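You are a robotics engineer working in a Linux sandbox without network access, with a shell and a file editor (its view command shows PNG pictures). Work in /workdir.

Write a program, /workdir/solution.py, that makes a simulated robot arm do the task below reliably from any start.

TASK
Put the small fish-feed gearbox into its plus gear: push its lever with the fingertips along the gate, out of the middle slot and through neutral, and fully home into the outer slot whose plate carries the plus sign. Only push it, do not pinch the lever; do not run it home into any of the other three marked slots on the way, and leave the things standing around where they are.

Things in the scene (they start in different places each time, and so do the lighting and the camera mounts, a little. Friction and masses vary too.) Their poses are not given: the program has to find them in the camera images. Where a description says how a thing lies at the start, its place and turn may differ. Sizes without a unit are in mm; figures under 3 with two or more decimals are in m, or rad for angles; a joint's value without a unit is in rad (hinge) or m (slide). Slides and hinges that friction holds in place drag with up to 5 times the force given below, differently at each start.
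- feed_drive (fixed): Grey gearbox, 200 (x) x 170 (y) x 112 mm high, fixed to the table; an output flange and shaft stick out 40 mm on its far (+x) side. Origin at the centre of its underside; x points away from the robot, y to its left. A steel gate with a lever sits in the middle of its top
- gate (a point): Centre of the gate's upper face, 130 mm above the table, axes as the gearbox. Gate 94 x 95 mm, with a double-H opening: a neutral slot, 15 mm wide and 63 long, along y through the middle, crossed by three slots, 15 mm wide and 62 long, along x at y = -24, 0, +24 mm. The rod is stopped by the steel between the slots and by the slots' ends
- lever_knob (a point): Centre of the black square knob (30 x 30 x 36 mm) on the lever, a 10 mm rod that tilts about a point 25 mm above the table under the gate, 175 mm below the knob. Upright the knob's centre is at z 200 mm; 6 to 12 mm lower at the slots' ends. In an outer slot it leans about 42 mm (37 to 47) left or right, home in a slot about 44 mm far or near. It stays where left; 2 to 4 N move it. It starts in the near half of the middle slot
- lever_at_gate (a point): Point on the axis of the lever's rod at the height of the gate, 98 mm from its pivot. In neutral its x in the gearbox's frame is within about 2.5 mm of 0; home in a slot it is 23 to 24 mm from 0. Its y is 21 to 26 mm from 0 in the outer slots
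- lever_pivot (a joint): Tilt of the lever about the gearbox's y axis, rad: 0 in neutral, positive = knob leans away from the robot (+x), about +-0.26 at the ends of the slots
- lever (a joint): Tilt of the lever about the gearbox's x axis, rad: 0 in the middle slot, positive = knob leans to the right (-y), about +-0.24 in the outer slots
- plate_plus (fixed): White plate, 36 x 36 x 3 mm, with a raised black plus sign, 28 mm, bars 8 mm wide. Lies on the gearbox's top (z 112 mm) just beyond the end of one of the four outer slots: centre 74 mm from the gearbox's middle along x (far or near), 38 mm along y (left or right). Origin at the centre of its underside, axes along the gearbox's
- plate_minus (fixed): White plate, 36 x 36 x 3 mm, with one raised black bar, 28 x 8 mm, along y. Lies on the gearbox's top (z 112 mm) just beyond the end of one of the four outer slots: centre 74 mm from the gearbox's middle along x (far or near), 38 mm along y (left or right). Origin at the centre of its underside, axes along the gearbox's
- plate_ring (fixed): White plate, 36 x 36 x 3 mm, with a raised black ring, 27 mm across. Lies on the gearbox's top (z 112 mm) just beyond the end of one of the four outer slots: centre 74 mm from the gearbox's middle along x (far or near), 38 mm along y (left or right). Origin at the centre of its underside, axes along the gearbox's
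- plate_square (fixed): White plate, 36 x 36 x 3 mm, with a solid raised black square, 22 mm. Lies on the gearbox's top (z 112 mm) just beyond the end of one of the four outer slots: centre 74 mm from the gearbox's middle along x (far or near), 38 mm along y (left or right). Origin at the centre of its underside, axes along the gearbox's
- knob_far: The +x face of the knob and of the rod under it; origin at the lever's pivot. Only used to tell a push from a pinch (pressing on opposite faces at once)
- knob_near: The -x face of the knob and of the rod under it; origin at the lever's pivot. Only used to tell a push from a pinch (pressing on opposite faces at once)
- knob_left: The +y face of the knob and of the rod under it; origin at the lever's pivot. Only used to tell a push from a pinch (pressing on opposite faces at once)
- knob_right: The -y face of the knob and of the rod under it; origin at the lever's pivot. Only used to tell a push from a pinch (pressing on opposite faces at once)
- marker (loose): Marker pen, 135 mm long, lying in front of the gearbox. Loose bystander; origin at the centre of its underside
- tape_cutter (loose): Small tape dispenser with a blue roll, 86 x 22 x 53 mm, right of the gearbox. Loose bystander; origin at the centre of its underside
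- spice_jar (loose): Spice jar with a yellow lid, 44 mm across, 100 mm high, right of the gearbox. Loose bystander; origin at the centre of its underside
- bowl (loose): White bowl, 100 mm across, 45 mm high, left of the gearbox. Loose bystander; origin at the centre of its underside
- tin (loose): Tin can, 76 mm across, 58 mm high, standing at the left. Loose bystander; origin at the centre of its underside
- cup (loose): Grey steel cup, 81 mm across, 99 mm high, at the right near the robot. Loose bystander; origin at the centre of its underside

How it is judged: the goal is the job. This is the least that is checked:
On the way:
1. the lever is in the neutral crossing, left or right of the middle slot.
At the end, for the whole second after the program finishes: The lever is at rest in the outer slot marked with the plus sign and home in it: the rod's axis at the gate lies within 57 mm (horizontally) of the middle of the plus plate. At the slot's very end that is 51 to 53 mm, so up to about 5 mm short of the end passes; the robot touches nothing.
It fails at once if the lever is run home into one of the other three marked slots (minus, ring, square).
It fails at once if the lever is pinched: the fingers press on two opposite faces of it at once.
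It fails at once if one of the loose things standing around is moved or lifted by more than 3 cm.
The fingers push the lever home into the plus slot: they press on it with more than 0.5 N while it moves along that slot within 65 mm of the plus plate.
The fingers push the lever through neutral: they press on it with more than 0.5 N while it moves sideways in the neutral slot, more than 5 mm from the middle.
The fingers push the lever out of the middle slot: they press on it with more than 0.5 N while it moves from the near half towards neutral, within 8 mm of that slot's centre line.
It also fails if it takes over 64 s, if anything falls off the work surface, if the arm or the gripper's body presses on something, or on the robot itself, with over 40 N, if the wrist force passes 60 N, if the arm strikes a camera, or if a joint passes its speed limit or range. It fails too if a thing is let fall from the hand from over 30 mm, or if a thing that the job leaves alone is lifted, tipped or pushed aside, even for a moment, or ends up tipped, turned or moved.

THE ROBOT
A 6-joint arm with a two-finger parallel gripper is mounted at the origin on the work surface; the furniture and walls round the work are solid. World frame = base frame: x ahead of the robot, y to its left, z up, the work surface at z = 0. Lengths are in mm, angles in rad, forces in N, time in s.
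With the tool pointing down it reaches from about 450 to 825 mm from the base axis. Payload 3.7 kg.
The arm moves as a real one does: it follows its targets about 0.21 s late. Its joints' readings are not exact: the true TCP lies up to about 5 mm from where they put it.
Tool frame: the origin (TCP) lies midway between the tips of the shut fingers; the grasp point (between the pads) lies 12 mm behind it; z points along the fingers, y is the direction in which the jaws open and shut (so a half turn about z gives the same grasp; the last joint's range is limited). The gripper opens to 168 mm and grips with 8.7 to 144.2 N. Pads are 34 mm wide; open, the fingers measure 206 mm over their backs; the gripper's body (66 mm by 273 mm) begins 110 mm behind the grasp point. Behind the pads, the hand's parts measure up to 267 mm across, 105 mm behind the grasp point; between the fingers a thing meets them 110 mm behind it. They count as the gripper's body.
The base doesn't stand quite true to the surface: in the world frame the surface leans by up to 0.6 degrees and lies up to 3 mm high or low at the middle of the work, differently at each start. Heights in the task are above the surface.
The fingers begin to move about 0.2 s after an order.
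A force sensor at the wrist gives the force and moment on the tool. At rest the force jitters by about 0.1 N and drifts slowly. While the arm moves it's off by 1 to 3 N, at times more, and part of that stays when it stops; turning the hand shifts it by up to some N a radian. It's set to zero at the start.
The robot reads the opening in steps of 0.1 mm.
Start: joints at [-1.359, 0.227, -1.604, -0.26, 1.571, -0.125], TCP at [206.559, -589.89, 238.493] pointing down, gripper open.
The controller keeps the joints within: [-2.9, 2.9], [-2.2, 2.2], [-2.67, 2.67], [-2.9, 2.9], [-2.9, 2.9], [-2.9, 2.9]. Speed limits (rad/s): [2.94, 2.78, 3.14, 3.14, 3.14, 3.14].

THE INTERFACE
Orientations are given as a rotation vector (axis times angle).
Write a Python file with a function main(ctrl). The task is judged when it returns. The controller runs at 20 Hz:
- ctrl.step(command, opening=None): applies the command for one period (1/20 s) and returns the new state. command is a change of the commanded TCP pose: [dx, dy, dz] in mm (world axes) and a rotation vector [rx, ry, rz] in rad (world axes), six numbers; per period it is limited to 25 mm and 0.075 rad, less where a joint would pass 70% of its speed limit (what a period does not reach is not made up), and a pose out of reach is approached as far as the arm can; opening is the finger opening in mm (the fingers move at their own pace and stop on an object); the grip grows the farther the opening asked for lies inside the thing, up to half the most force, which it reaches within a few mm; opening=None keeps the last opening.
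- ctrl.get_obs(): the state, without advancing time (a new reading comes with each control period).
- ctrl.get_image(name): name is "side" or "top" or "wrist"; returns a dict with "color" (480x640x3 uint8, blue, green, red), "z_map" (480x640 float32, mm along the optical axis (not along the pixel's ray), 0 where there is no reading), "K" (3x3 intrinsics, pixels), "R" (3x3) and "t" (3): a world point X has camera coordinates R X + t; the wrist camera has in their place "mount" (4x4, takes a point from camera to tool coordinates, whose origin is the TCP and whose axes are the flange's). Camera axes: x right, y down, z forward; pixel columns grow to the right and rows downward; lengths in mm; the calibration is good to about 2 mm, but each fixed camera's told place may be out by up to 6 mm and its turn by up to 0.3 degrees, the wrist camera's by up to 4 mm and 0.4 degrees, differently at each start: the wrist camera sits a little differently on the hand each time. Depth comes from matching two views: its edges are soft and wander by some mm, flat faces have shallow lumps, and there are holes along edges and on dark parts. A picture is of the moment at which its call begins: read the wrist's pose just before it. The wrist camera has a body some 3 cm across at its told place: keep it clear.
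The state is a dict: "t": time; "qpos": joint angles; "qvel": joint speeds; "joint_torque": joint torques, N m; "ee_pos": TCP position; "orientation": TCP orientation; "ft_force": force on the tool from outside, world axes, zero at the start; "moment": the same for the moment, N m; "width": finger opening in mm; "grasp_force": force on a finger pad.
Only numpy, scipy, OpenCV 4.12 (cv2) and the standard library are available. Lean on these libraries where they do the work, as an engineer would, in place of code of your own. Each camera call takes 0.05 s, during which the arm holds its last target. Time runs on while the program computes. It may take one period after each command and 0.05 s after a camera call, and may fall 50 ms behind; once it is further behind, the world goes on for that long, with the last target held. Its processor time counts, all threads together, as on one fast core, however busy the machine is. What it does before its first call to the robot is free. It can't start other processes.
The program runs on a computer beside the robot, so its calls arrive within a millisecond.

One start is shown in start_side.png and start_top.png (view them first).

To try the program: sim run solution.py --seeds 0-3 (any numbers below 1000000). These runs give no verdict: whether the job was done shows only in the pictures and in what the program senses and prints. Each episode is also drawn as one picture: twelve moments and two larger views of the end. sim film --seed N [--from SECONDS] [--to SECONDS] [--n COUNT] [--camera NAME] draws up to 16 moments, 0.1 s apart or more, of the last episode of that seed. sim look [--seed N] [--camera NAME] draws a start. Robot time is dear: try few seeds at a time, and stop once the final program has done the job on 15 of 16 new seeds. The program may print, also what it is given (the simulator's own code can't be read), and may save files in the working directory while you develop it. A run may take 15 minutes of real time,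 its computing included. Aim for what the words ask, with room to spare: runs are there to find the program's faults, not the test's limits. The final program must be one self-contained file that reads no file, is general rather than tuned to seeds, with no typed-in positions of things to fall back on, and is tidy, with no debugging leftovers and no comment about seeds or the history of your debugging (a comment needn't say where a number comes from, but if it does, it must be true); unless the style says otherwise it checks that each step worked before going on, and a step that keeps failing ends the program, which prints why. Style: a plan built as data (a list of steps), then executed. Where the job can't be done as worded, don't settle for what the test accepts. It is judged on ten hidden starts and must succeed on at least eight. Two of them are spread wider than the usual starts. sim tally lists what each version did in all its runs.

View /workdir/start_side.png

View /workdir/start_top.png

```bash
cd /workdir; ls -la; sim --help; sim run --help; sim look --help; sim film --help; python3 -V; nproc
```

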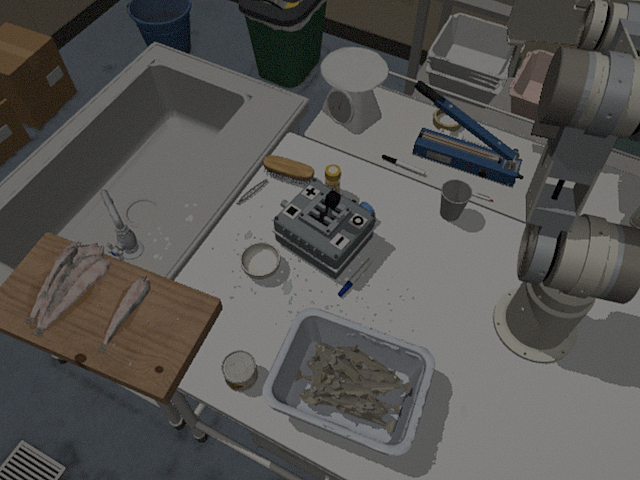

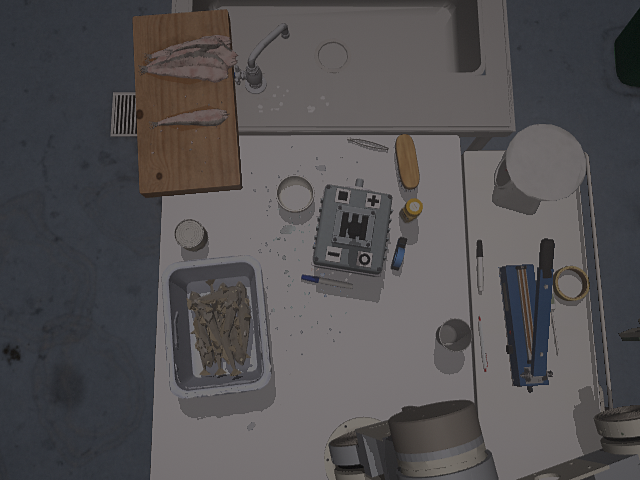

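```text
total 900
drwxr-xr-x  3 agent agent   4096 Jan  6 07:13 .
drwxr-xr-x 23 root  root    4096 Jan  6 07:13 ..
drwxr-xr-x  2 agent agent   4096 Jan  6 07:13 pics
-rw-r--r--  1 agent agent 544352 Jan  1  1970 start_side.png
-rw-r--r--  1 agent agent 362075 Jan  1  1970 start_top.png
usage: sim [-h] {run,look,film,tally} ...

positional arguments:
  {run,look,film,tally}

options:
  -h, --help            show this help message and exit
usage: sim run [-h] [--seeds SEEDS] [--film] program

positional arguments:
  program

options:
  -h, --help     show this help message and exit
  --seeds SEEDS
  --film
usage: sim look [-h] [--seed SEED] [--camera CAMERA]

options:
  -h, --help       show this help message and exit
  --seed SEED
  --camera CAMERA
usage: sim film [-h] [--seed SEED] [--from START] [--to STOP] [--n N]
                [--camera CAMERA]

options:
  -h, --help       show this help message and exit
  --seed SEED
  --from START
  --to STOP
  --n N
  --camera CAMERA
Python 3.13.15
4
```

```bash
cd /workdir; mkdir -p data; cat > cap.py <<'E'
import numpy as np, pickle, time, os
def main(ctrl):
    o=ctrl.get_obs(); print(o)
    d={n:ctrl.get_image(n) for n in ("side","top","wrist")}
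    for n in d: print(n,{k:v for k,v in d[n].items() if k not in("color","z_map")})
    d['obs']=o
    pickle.dump(d,open(f"/workdir/data/cap_{time.time():.0f}_{os.getpid()}.pkl","wb"))
E
sim run cap.py --seeds 0-1; ls data pics; sim look --seed 2 --camera wrist; sim tally
```

```text
seed 0: ran (1.45 s)
  peaks (forces smoothed over 0.04 s; joint_speed as a share of its limit): {'wrist_N': 0.03, 'joint_speed': 0.0}
  printed:
    {'t': 0.0, 'qpos': array([-1.35910079,  0.22662866, -1.60423235, -0.25952499,  1.5708015 ,
           -0.12510647]), 'qvel': array([ 1.85188156e-03, -8.74612174e-04, -3.58315222e-03, -1.53320574e-03,
           -2.72663564e-03,  6.43292683e-05]), 'joint_torque': array([-9.83879846e-02, -4.98701218e+01,  3.70182664e+01, -8.80065561e+00,
           -1.41565571e-02,  4.41539925e-03]), 'ee_pos': array([ 206.5249542 , -589.73030602,  238.34813939]), 'orientation': array([-2.56204370e+00,  1.81747641e+00,  6.19278293e-04]), 'ft_force': array([0., 0., 0.]), 'moment': array([-4.58963862e-05, -6.45776816e-04,  3.90637112e-04]), 'grasp_force': 0.0, 'width': 168.046}
    side {'K': array([[566.78965825,   0.        , 327.12637232],
           [  0.        , 566.78965825, 236.04196284],
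           [  0.        ,   0.        ,   1.        ]]), 'R': array([[-0.89668563, -0.44255675, -0.00991956],
           [-0.35934823,  0.74081305, -0.56750761],
           [ 0.25850286, -0.50531134, -0.8233084 ]]), 't': array([ 494.60338481,  187.30887591, 1375.21158058])}
    top {'K': array([[546.51881197,   0.        , 322.53753301],
           [  0.        , 546.51881197, 244.6528447 ],
           [  0.        ,   0.        ,   1.        ]]), 'R': array([[ 0.00259352, -0.99999142, -0.00323162],
           [-0.98405486, -0.00197743, -0.17785419],
           [ 0.17784627,  0.00364136, -0.98405155]]), 't': array([ 123.98078267,  540.24584954, 1357.60266761])}
    wrist {'K': array([[446.41597537,   0.        , 313.4883915 ],
           [  0.        , 446.41597537, 243.69009005],
           [  0.        ,   0.        ,   1.        ]]), 'mount': array([[ 1.24723954e-04, -9.64649314e-01, -2.63536878e-01,
             8.95024103e+01],
           [ 9.99999917e-01,  1.84097191e-05,  4.05882551e-04,
            -1.66133501e+01],
           [-3.86682684e-04, -2.63536907e-01,  9.64649236e-01,
            -2.20581644e+02],
           [ 0.00000000e+00,  0.00000000e+00,  0.00000000e+00,
             1.00000000e+00]])}
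seed 1: ran (1.45 s)
  peaks (forces smoothed over 0.04 s; joint_speed as a share of its limit): {'wrist_N': 0.02, 'joint_speed': 0.0}
  printed:
    {'t': 0.0, 'qpos': array([-1.3591045 ,  0.22663112, -1.60423649, -0.25952585,  1.57079814,
           -0.12509853]), 'qvel': array([-0.00066556,  0.00060165, -0.00249897, -0.00040307,  0.00374134,
            0.0030631 ]), 'joint_torque': array([ 3.75595865e-01, -5.00461589e+01,  3.69791816e+01, -8.78158576e+00,
            2.98147736e-02,  1.03440296e-02]), 'ee_pos': array([ 206.52141722, -589.72977971,  238.34456371]), 'orientation': array([-2.56203198e+00,  1.81749052e+00,  6.29471422e-04]), 'ft_force': array([0., 0., 0.]), 'moment': array([0.00748492, 0.00498966, 0.0028204 ]), 'grasp_force': 0.0, 'width': 168.046}
    side {'K': array([[566.78965825,   0.        , 327.12637232],
           [  0.        , 566.78965825, 236.04196284],
           [  0.        ,   0.        ,   1.        ]]), 'R': array([[-0.90722422, -0.42062638,  0.00420249],
           [-0.35061565,  0.75062698, -0.56002483],
           [ 0.23240671, -0.50954155, -0.82846516]]), 't': array([ 492.13634938,  179.99104844, 1404.66124046])}
    top {'K': array([[546.51881197,   0.        , 322.53753301],
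           [  0.        , 546.51881197, 244.6528447 ],
           [  0.        ,   0.        ,   1.        ]]), 'R': array([[-0.01905964, -0.99980832,  0.0044783 ],
           [-0.98915709,  0.01820385, -0.14572876],
           [ 0.1456193 , -0.00720728, -0.98931445]]), 't': array([ 117.49577804,  503.71428693, 1368.57483407])}
    wrist {'K': array([[446.41597537,   0.        , 313.4883915 ],
           [  0.        , 446.41597537, 243.69009005],
           [  0.        ,   0.        ,   1.        ]]), 'mount': array([[ 1.24723954e-04, -9.64649314e-01, -2.63536878e-01,
             8.95022153e+01],
           [ 9.99999917e-01,  1.84097191e-05,  4.05882551e-04,
            -1.66105671e+01],
           [-3.86682684e-04, -2.63536907e-01,  9.64649236e-01,
            -2.20587398e+02],
           [ 0.00000000e+00,  0.00000000e+00,  0.00000000e+00,
             1.00000000e+00]])}
2 run
data:
cap_1799219664_871.pkl
cap_1799219664_872.pkl

pics:
picture: /workdir/pics/look_1.png
version 1, cap.py: 2 runs, on seeds 0-1; peak wrist force 0 N, highest fall 0 mm, largest shift of a thing to be left alone 0 mm
The program as it stands hasn't run.
```

View /workdir/pics/look_1.png

```bash
cd /workdir; cat > v.py <<'E'
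import numpy as np, pickle, glob, cv2
def cloud(im):
    z=im['z_map'];K=im['K'];v,u=np.mgrid[:480,:640]
    P=np.stack([(u-K[0,2])/K[0,0]*z,(v-K[1,2])/K[1,1]*z,z],-1)
    return (P-im['t'])@im['R']
rows=[]
for f in sorted(glob.glob('data/cap*')):
    d=pickle.load(open(f,'rb'))
    W=cloud(d['top']); h=W[...,2]; 
    hv=cv2.applyColorMap(np.clip(h/250*255,0,255).astype(np.uint8),cv2.COLORMAP_TURBO); hv[d['top']['z_map']==0]=0
    rows.append(np.hstack([cv2.resize(x[130:330,250:470],None,fx=3,fy=3,interpolation=cv2.INTER_CUBIC) for x in (d['top']['color'],hv)]))
    print(W[228,353])
cv2.imwrite('v.png',np.vstack(rows))
E
python3 v.py
```

View /workdir/v.png

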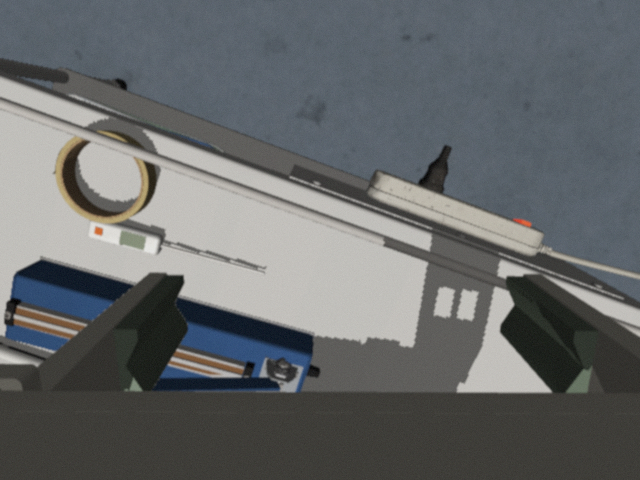

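```text
[568.51260448  50.38499228 121.017881  ]
[537.94667311  32.12677371  92.49099975]
```

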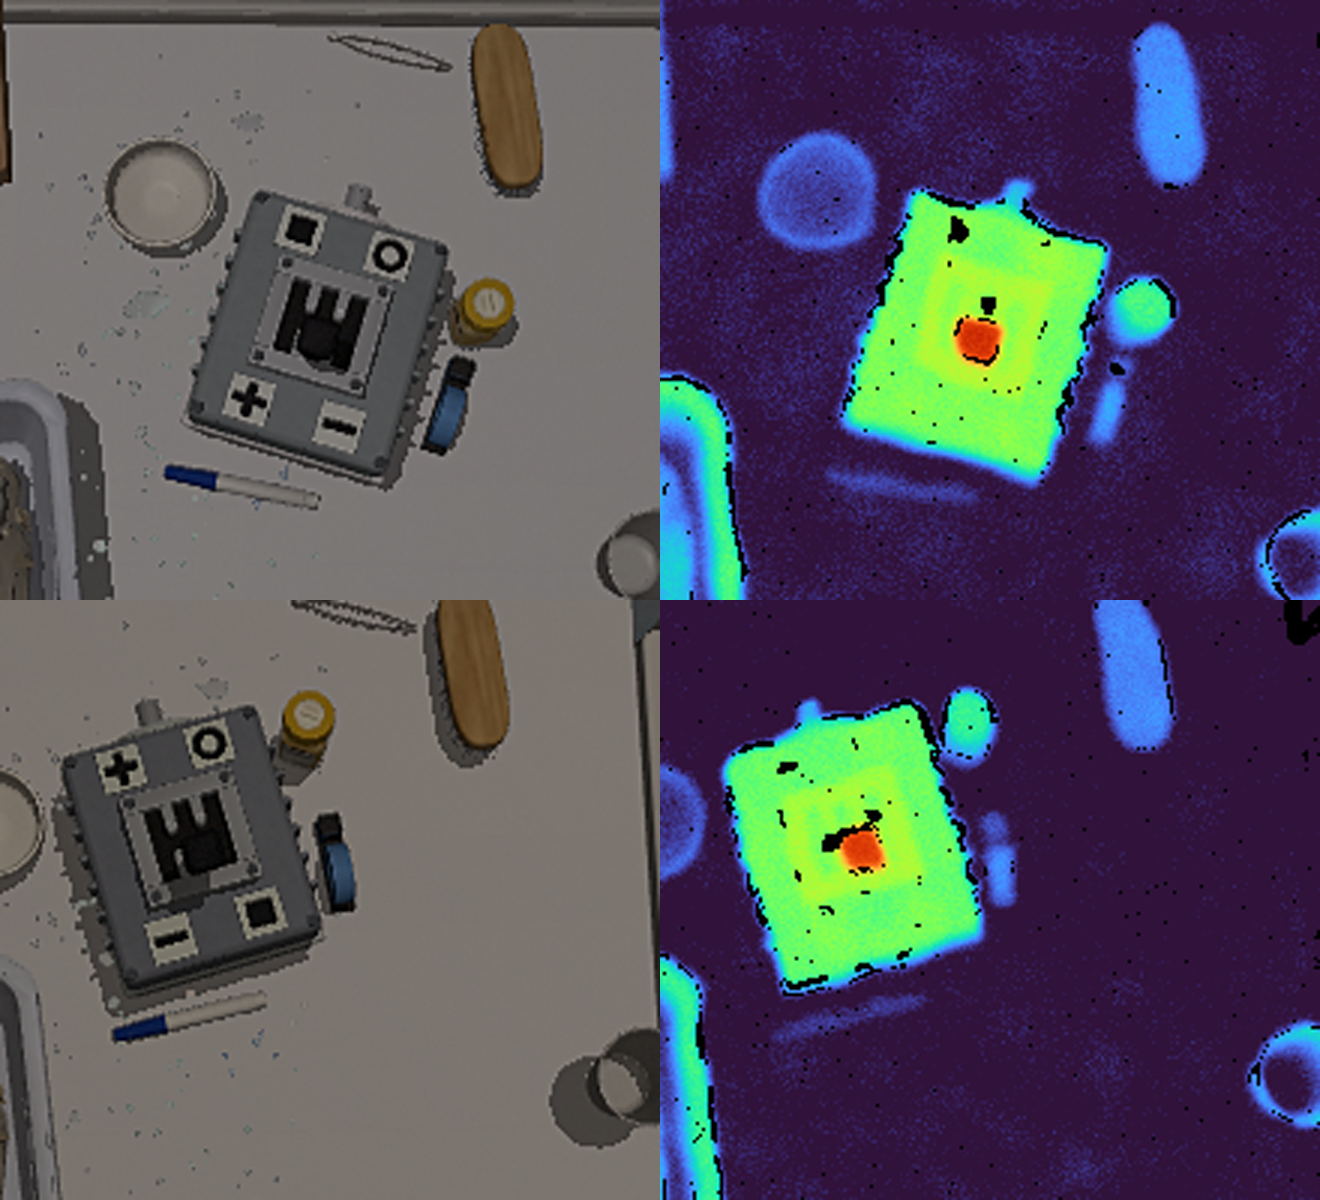

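```bash
cd /workdir; cat > cap2.py <<'E'
import numpy as np, pickle, time, os, cv2
from scipy.spatial.transform import Rotation as Rot
def cloud(im):
    z=im['z_map'];K=im['K'];v,u=np.mgrid[:480,:640]
    P=np.stack([(u-K[0,2])/K[0,0]*z,(v-K[1,2])/K[1,1]*z,z],-1)
    return (P-im['t'])@im['R']
def find(im):
    W=cloud(im); ok=(im['z_map']>0)&(W[...,2]>90)&(W[...,2]<240)
    g=np.zeros((400,400),np.uint8); P=W[ok]
    i=((P[:,0]-0)/3).astype(int); j=((P[:,1]+600)/3).astype(int); k=(i>=0)&(i<400)&(j>=0)&(j<400)
    g[j[k],i[k]]=1
    g=cv2.morphologyEx(g,cv2.MORPH_CLOSE,np.ones((3,3),np.uint8))
    g=cv2.morphologyEx(g,cv2.MORPH_OPEN,cv2.getStructuringElement(cv2.MORPH_ELLIPSE,(15,15)))
    best=None
    for c in cv2.findContours(g,cv2.RETR_EXTERNAL,cv2.CHAIN_APPROX_NONE)[0]:
        (x,y),(w,h),a=cv2.minAreaRect(c)
        e=abs(max(w,h)*3-200)+abs(min(w,h)*3-170)
        if w<h:a+=90
        a=(a+90)%180-90
        print(x*3,y*3-600,w*3,h*3,a,e)
        if best is None or e<best[0]:best=(e,x*3+1.5,y*3-598.5,np.radians(a))
    return best[1:]
def down(yaw): return Rot.from_euler('z',yaw)*Rot.from_euler('x',np.pi)
def main(ctrl):
    o=ctrl.get_obs(); top=ctrl.get_image('top'); x,y,a=find(top)
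    st={'p':o['ee_pos'].copy(),'R':Rot.from_rotvec(o['orientation'])}
    log=[]
    def go(p,R,T,hold=8):
        p0,R0=st['p'].copy(),st['R']; n=int(T*20); rv=(R*R0.inv()).as_rotvec()
        c0=np.array([np.hypot(*p0[:2]),np.arctan2(p0[1],p0[0]),p0[2]]);c1=np.array([np.hypot(*p[:2]),np.arctan2(p[1],p[0]),p[2]])
        for k in range(1,n+1+hold):
            s=min(k/n,1); s=s*s*(3-2*s); c=c0+s*(c1-c0); q=np.array([c[0]*np.cos(c[1]),c[0]*np.sin(c[1]),c[2]]); Q=Rot.from_rotvec(rv*s)*R0
            o=ctrl.step(np.r_[q-st['p'],(Q*st['R'].inv()).as_rotvec()],0); st['p'],st['R']=q,Q; log.append((q,o))
        print(np.round(p,1),np.round(o['ee_pos']-p,2),np.round((Rot.from_rotvec(o['orientation'])*R.inv()).as_rotvec(),4),np.round(o['qpos'],2),np.round(o['ft_force'],2),o['width'])
    shots=[]
    def shot():
        o=ctrl.get_obs(); shots.append((o,ctrl.get_image('wrist'),ctrl.get_image('side')))
    go(st['p']+[0,0,120],st['R'],1,0)
    ex=np.array([np.cos(a),np.sin(a),0]);ey=np.array([-np.sin(a),np.cos(a),0]);c=np.array([x,y,0]);Z=np.array([0,0,1.])
    go(c-70*ex+330*Z,down(a),3);shot()
    go(c-70*ex+250*Z,down(a),1);shot()
    go(c-110*ex+250*Z,down(a),1);shot()
    go(c-110*ex+195*Z,down(a),1);shot()
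    go(c-110*ex+250*Z,down(a),1)
    go(c-60*ey+250*Z,down(a+np.pi/2),2);shot()
    go(c+60*ex+250*Z,down(a),2);shot()
    pickle.dump(dict(top=top,shots=shots,log=log,box=(x,y,a)),open(f"/workdir/data/hov_{x:.0f}_{y:.0f}.pkl","wb"))
E
sim run cap2.py --seeds 0-1; ls data pics
```

```text
seed 0: ran (16.75 s)
  peaks (forces smoothed over 0.04 s; joint_speed as a share of its limit): {'wrist_N': 1.55, 'joint_speed': 0.41}
  printed:
    545.5500640869141 39.15000915527344 170.76298141479492 211.5563507080078 -18.434951782226562 12.319332122802734
    711.0 -444.0 192.0 186.0 -90.0 24.0
    [ 206.5 -589.7  358.3] [  0.23  -1.06 -12.28] [-0.0052 -0.0011 -0.    ] [-1.36  0.19 -1.31  0.06  1.57 -0.13] [-0.1   0.17  1.2 ] 49.931999999999995
    [480.6  62.8 330. ] [ 0.24 -0.96 -0.01] [-0.     -0.0001 -0.0016] [-0.03 -0.23 -1.78  0.03  1.57  0.29] [-1.01 -0.19 -0.32] 0.438
    [480.6  62.8 250. ] [ 0.24 -0.17  0.87] [-0.0002 -0.0014 -0.    ] [-0.03 -0.21 -2.01 -0.23  1.57  0.29] [-0.86 -0.23  0.06] 0.438
    [442.7  75.4 250. ] [ 0.17 -0.3  -0.14] [-0.0003  0.0002 -0.0002] [-0.01 -0.33 -2.09 -0.2   1.57  0.32] [-0.93 -0.24 -0.1 ] 0.438
    [442.7  75.4 195. ] [ 0.24 -0.2   0.72] [-0.0004 -0.0013 -0.    ] [-0.01 -0.27 -2.23 -0.39  1.57  0.32] [-1.33 -0.23  0.06] 0.438
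    [442.7  75.4 250. ] [-0.11 -0.19 -0.39] [-0.0003  0.0002 -0.    ] [-0.01 -0.33 -2.09 -0.2   1.57  0.32] [-1.09 -0.16 -0.18] 0.438
    [528.1 -16.3 250. ] [-0.14  0.2   0.31] [ 0.0004 -0.0004 -0.0013] [-0.18 -0.07 -1.89 -0.25  1.57 -1.43] [-1.22 -1.85  0.07] 0.438
    [604.   21.7 250. ] [ 0.11 -0.22  0.36] [ 0.0004 -0.0012  0.0014] [-0.09  0.16 -1.65 -0.24  1.57  0.23] [-1.1  -0.45  0.02] 0.438
seed 1: ran (16.75 s)
  peaks (forces smoothed over 0.04 s; joint_speed as a share of its limit): {'wrist_N': 1.53, 'joint_speed': 0.4}
  printed:
    583.0188446044922 129.93392944335938 208.51329803466797 173.48637771606445 15.945395469665527 11.999675750732422
    702.0000915527344 -436.5000228881836 188.7975082397461 184.55485153198242 45.0 25.757343292236328
    [ 206.5 -589.7  358.3] [  0.23  -1.07 -12.28] [-0.0052 -0.0011  0.    ] [-1.36  0.19 -1.31  0.06  1.57 -0.13] [-0.64 -0.14  1.74] 49.931999999999995
    [517.2 112.2 330. ] [ 0.31 -1.17  0.03] [ 0.     -0.0002 -0.002 ] [ 0.06 -0.1  -1.67  0.    1.57 -0.21] [ 0.06  1.1  -0.02] 0.438
    [517.2 112.2 250. ] [ 0.24 -0.17  0.9 ] [ 0.0001 -0.0014 -0.    ] [ 0.07 -0.07 -1.89 -0.25  1.57 -0.21] [ 0.06  1.23 -0.04] 0.438
    [478.8 101.2 250. ] [ 0.17 -0.11 -0.18] [-0.      0.0002  0.0001] [ 0.05 -0.19 -1.99 -0.23  1.57 -0.23] [0.25 1.12 0.08] 0.438
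    [478.8 101.2 195. ] [ 0.24 -0.12  0.74] [ 0.0002 -0.0014  0.    ] [ 0.05 -0.13 -2.12 -0.42  1.57 -0.23] [0.15 1.23 0.06] 0.438
    [478.8 101.2 250. ] [-0.1  -0.18 -0.42] [ 0.0001  0.0002 -0.0001] [ 0.05 -0.19 -2.   -0.23  1.57 -0.23] [0.32 1.25 0.1 ] 0.438
    [601.   73.7 250. ] [-0.07 -0.06  0.51] [ 0.0004 -0.0006 -0.0014] [-0.01  0.16 -1.65 -0.24  1.57 -1.86] [-0.91  1.58  0.16] 0.438
    [642.2 147.9 250. ] [ 0.05 -0.35  0.26] [ 0.0006 -0.0007  0.0014] [ 0.11  0.32 -1.45 -0.2   1.57 -0.17] [ 0.37  1.06 -0.02] 0.438
seed 0 drawn, picture: /workdir/pics/film_4_0.png
seed 1 drawn, picture: /workdir/pics/film_4_1.png
2 run
data:
cap_1799219664_871.pkl
cap_1799219664_872.pkl
hov_547_41.pkl
hov_585_131.pkl

pics:
film_4_0.png
film_4_1.png
look_1.png
```

```bash
cd /workdir; cat > v2.py <<'E'
import numpy as np, pickle, glob, cv2
from scipy.spatial.transform import Rotation as Rot
d=pickle.load(open('data/hov_547_41.pkl','rb'))
ims=[s[1]['color'] for s in d['shots']]
cv2.imwrite('v.png',np.vstack([np.hstack(ims[:3]),np.hstack(ims[3:])]))
hs=[]
for o,im,_ in d['shots']:
    z=im['z_map'];K=im['K'];v,u=np.mgrid[:480,:640]
    P=np.stack([(u-K[0,2])/K[0,0]*z,(v-K[1,2])/K[1,1]*z,z],-1)@im['mount'][:3,:3].T+im['mount'][:3,3]
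    W=P@Rot.from_rotvec(o['orientation']).as_matrix().T+o['ee_pos']
    hv=cv2.applyColorMap(np.clip((W[...,2]-80)/220*255,0,255).astype(np.uint8),cv2.COLORMAP_TURBO); hv[z==0]=0; hs.append(hv)
cv2.imwrite('v2.png',np.vstack([np.hstack(hs[:3]),np.hstack(hs[3:])]))
E
python3 v2.py
```

View /workdir/v.png

View /workdir/v2.png

View /workdir/pics/film_4_0.png

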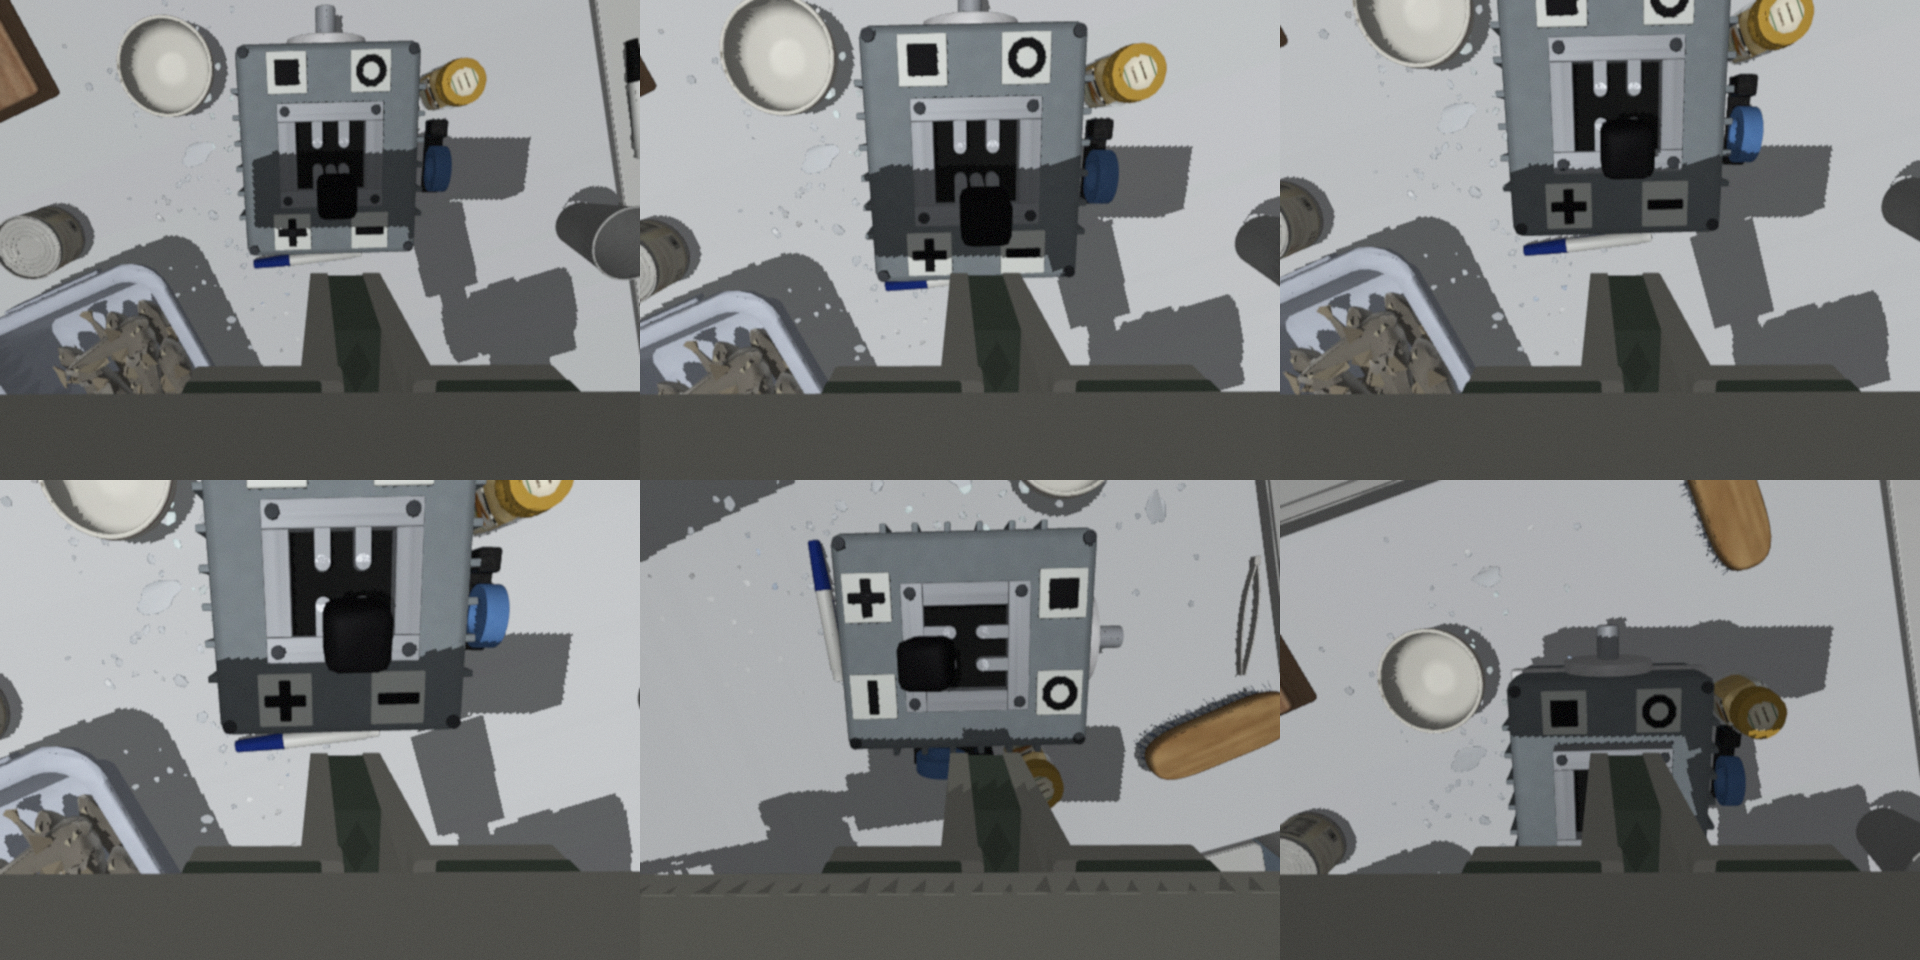

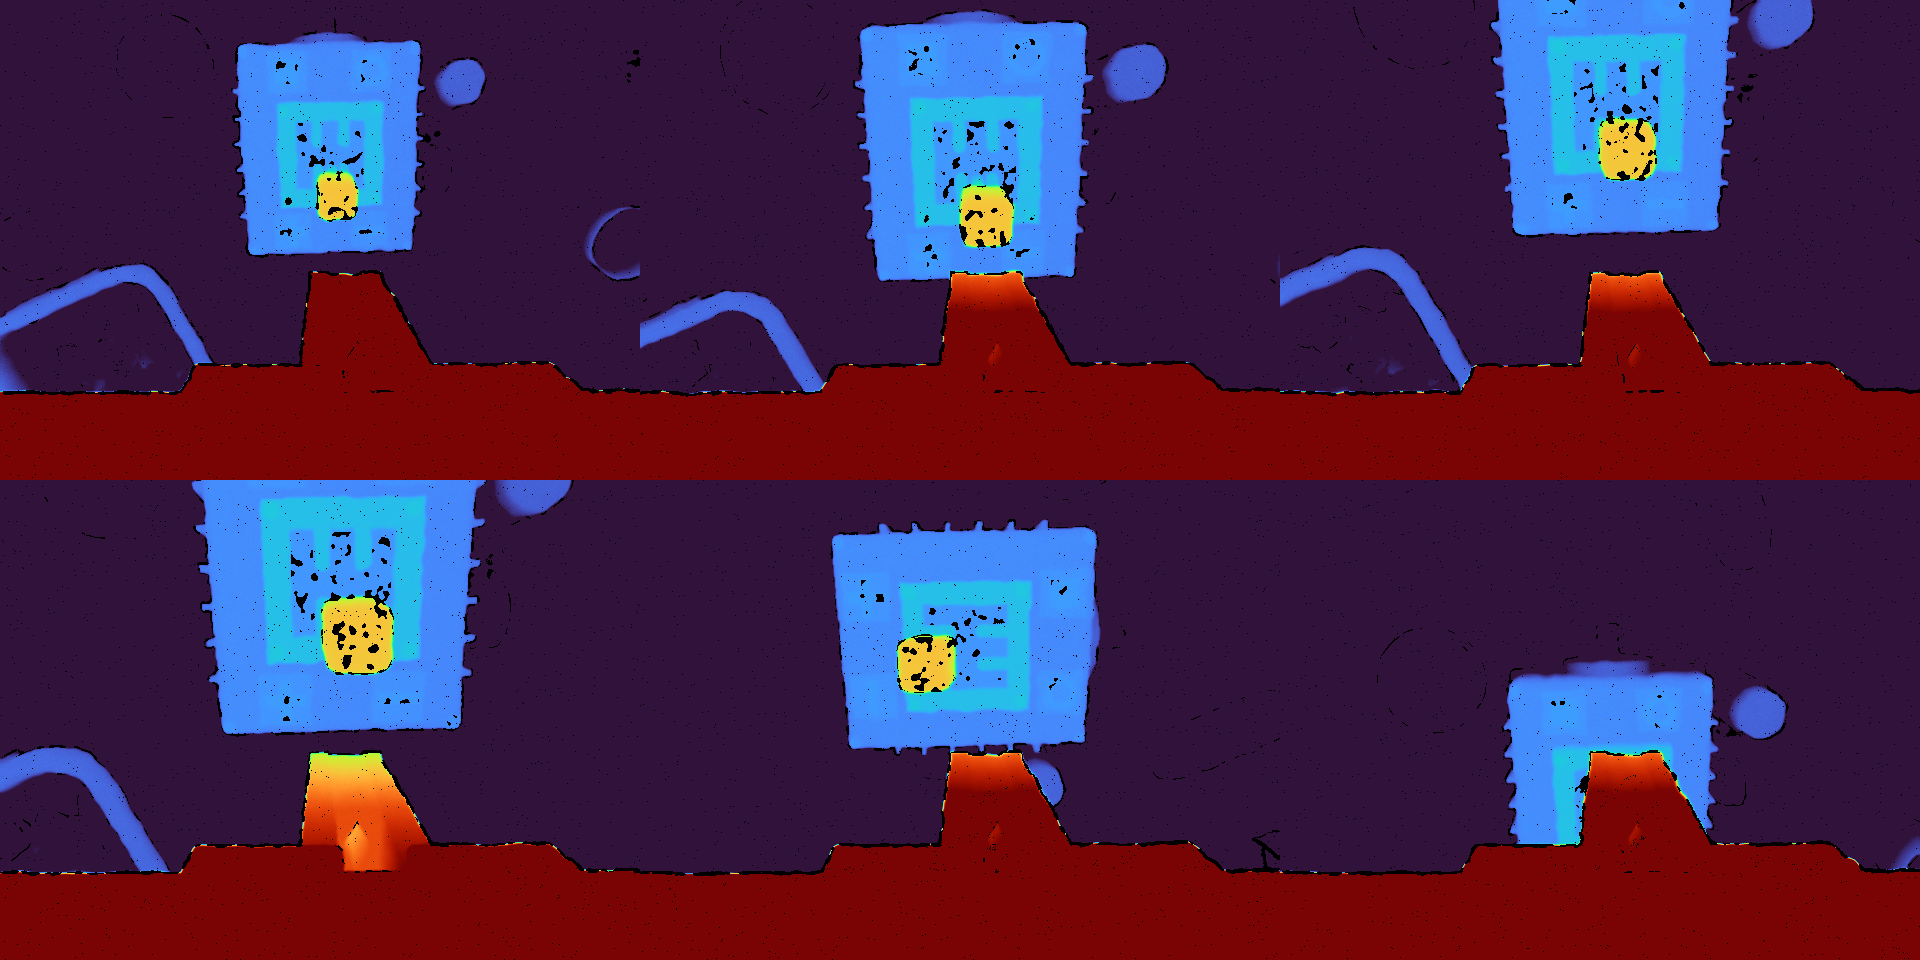

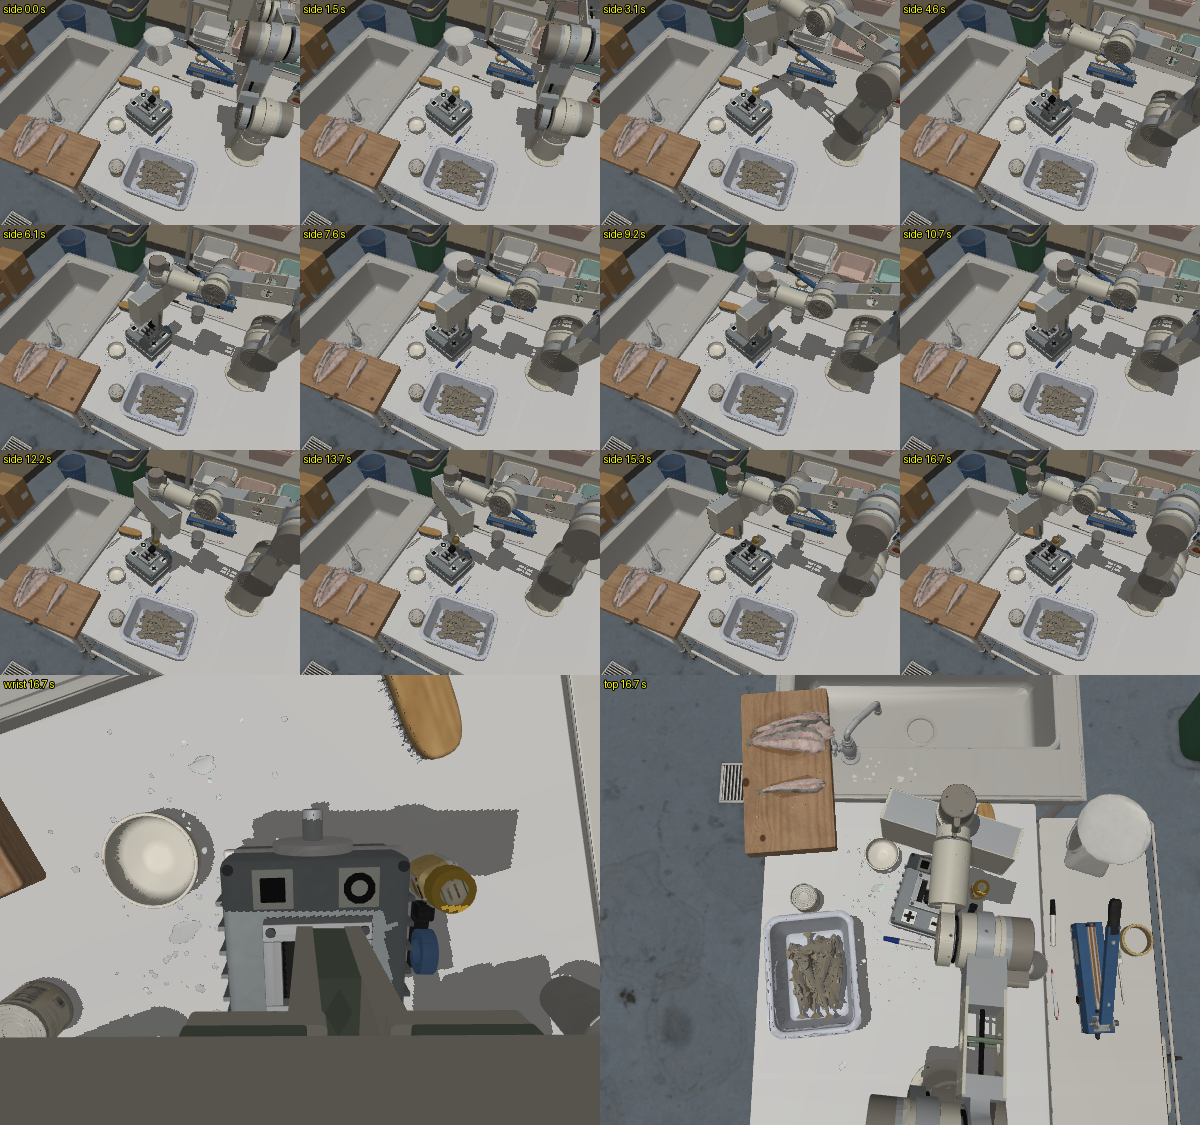

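```bash
cd /workdir; cat > v3.py <<'E'
import numpy as np, pickle, glob, cv2
from scipy.spatial.transform import Rotation as Rot
np.set_printoptions(precision=1,suppress=True,linewidth=200)
rows=[]
for f in sorted(glob.glob('data/hov*')):
  d=pickle.load(open(f,'rb')); x,y,a=d['box']; row=[]
  for n,(o,im,_) in enumerate(d['shots'][:5]):
    z=im['z_map'];K=im['K'];v,u=np.mgrid[:480,:640]
    P=np.stack([(u-K[0,2])/K[0,0]*z,(v-K[1,2])/K[1,1]*z,z],-1)@im['mount'][:3,:3].T+im['mount'][:3,3]
    W=P@Rot.from_rotvec(o['orientation']).as_matrix().T+o['ee_pos']
    if n in(0,):
        T=P[(z>0)&(z<260)]
        for zz in range(4,-70,-4):
            s=T[(abs(T[:,2]-zz)<2)&(abs(T[:,1])<50)]
            if len(s)>5: print(zz,len(s),'x',np.percentile(s[:,0],[5,50,95]),'y',np.percentile(s[:,1],[1,99]))
    B=(W-[x,y,0])@Rot.from_euler('z',a).as_matrix()
    k=B[(z>0)&(B[...,2]>170)&(B[...,2]<230)&(abs(B[...,0])<70)&(abs(B[...,1])<50)]
    t=B[(z>0)&(abs(B[...,2]-112)<8)&(abs(B[...,0])<90)&(abs(B[...,1])<75)&(abs(B[...,1])>60)]
    c,*_=np.linalg.lstsq(np.c_[t[:,:2],np.ones(len(t))],t[:,2],rcond=None)
    print(n,'knob',np.percentile(k,[2,50,98],axis=0).T.ravel(),'top',np.round(c*[100,100,1],2),np.std(t[:,2]-np.c_[t[:,:2],np.ones(len(t))]@c))
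    img=np.full((400,400,3),255,np.uint8)
    s=B[(z>0)&(abs(B[...,1]-np.median(k[:,1]))<10)&(B[...,2]>100)&(B[...,2]<260)&(abs(B[...,0]+25)<49)&(B[...,2]>150)&(B[...,2]<249)]
    img[((250-s[:,2])*4).astype(int),((s[:,0]+75)*4).astype(int)]=0
    row.append(img)
  rows.append(np.hstack(row))
cv2.imwrite('v.png',np.vstack(rows))
d=pickle.load(open('data/hov_547_41.pkl','rb'))
c=d['shots'][3][1]['color'][:340,220:460]; c2=d['shots'][0][1]['color'][:340,220:460]
g=lambda c:cv2.resize((255*(c/255.)**.5).astype(np.uint8),None,fx=3,fy=3,interpolation=cv2.INTER_CUBIC)
cv2.imwrite('v2.png',np.hstack([g(c),g(c2)]))
E
python3 v3.py
```

View /workdir/v.png

View /workdir/v2.png

```text
4 21 x [-1.1 10.3 12. ] y [-34.3  15.8]
0 46 x [ 1.2 12.2 13.4] y [-29.7  18.6]
-4 42 x [ 2.1 13.1 14.2] y [-30.4  24.1]
-8 145 x [13. 14. 15.] y [-17.   16.7]
-12 198 x [13.2 14.1 15. ] y [-18.3  17.6]
-16 196 x [12.5 14.1 14.9] y [-18.3  18.6]
-20 228 x [13.2 14.1 14.8] y [-17.9  17.7]
-24 240 x [12.5 14.  14.9] y [-18.8  20.1]
-28 241 x [13.1 13.9 15. ] y [-18.9  18.8]
-32 271 x [13. 14. 15.] y [-20.1  18.4]
-36 283 x [12.9 14.1 14.9] y [-20.9  18.9]
-40 381 x [-12.3  14.   14.7] y [-18.5  19.4]
-44 390 x [-12.4  14.   14.8] y [-19.5  18.6]
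-48 440 x [-11.6  13.9  14.9] y [-18.7  19.8]
-52 478 x [-12.   13.9  15. ] y [-19.3  18.7]
-56 532 x [-12.1  13.8  15. ] y [-19.4  19.3]
-60 636 x [-11.9  13.8  14.8] y [-18.9  20.5]
-64 1465 x [-10.8   9.1  14.7] y [-18.3  17.6]
-68 1094 x [-10.1   8.6  14.8] y [-19.   20.9]
0 knob [-52.4 -32.  -20.  -17.3  -1.2  11.4 178.8 221.4 224.5] top [ -0.2   1.1 118.1] 0.9633970720472094
1 knob [-55.8 -31.8 -19.5 -18.2  -2.5  11.5 184.6 221.6 224.4] top [ -0.2   1.1 118.3] 0.8696299761071593
2 knob [-50.5 -34.5 -19.8 -18.8  -1.2  12.2 183.5 221.6 224.2] top [ -0.1   1.2 118.3] 0.7089106264663195
3 knob [-50.4 -34.1 -19.5 -18.3  -2.6  11.7 189.6 221.6 224.4] top [ -0.1   1.2 118.3] 0.6618253889685085
4 knob [-48.6 -31.2 -16.9 -21.   -4.    9.3 183.1 221.9 224.8] top [ -0.3   0.5 118.6] 0.7357282339364046
4 32 x [-12.6  11.5  12.7] y [-26.8  26.2]
0 34 x [-8.6 12.2 13.6] y [-25.9  27.5]
-4 62 x [11.6 14.3 15.2] y [-23.1  14.7]
-8 161 x [13.2 14.5 15.4] y [-22.8  14.9]
-12 193 x [13.7 14.5 15.4] y [-22.3  13.9]
-16 214 x [13.6 14.5 15.6] y [-22.5  17.3]
-20 229 x [13.5 14.4 15.4] y [-22.8  21.1]
-24 250 x [13.5 14.5 15.5] y [-21.7  23.5]
-28 270 x [13.3 14.4 15.3] y [-23.2  14.6]
-32 282 x [13.2 14.4 15.3] y [-22.8  15.7]
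-36 313 x [-9.9 14.3 15.2] y [-24.   15.3]
-40 361 x [-10.3  14.3  15.3] y [-23.3  18.1]
-44 378 x [-11.4  14.5  15.3] y [-22.7  17.7]
-48 446 x [-11.1  14.5  15.3] y [-23.   16.5]
-52 508 x [-11.2  14.3  15.4] y [-22.9  17. ]
-56 555 x [-11.1  14.2  15.4] y [-22.7  14.7]
-60 639 x [-11.4  14.1  15.3] y [-23.3  17.7]
-64 1861 x [-9.8  8.  14.9] y [-22.1  13.8]
-68 737 x [-9.6 10.5 15.2] y [-24.3  15.4]
0 knob [-49.1 -30.  -15.8 -22.3  -7.6   6.5 182.1 217.5 220.5] top [ -0.7   0.2 115.1] 0.9978086431931843
1 knob [-50.2 -29.1 -15.9 -22.   -7.2   6.8 183.2 217.5 220.7] top [ -0.5   0.2 115.2] 0.983989092054202
2 knob [-46.8 -31.3 -16.5 -23.5  -6.7   7.  181.7 217.8 220.7] top [ -0.6   0.2 115.1] 0.9234700714373014
3 knob [-47.1 -31.7 -15.7 -23.1  -7.4   6.5 183.8 217.8 220.7] top [ -0.8   0.2 115.1] 0.828918027797
4 knob [-49.3 -33.1 -18.6 -27.3 -10.4   1.5 185.4 217.7 220.8] top [ -0.4  -1.4 115.1] 1.9667482510176
```

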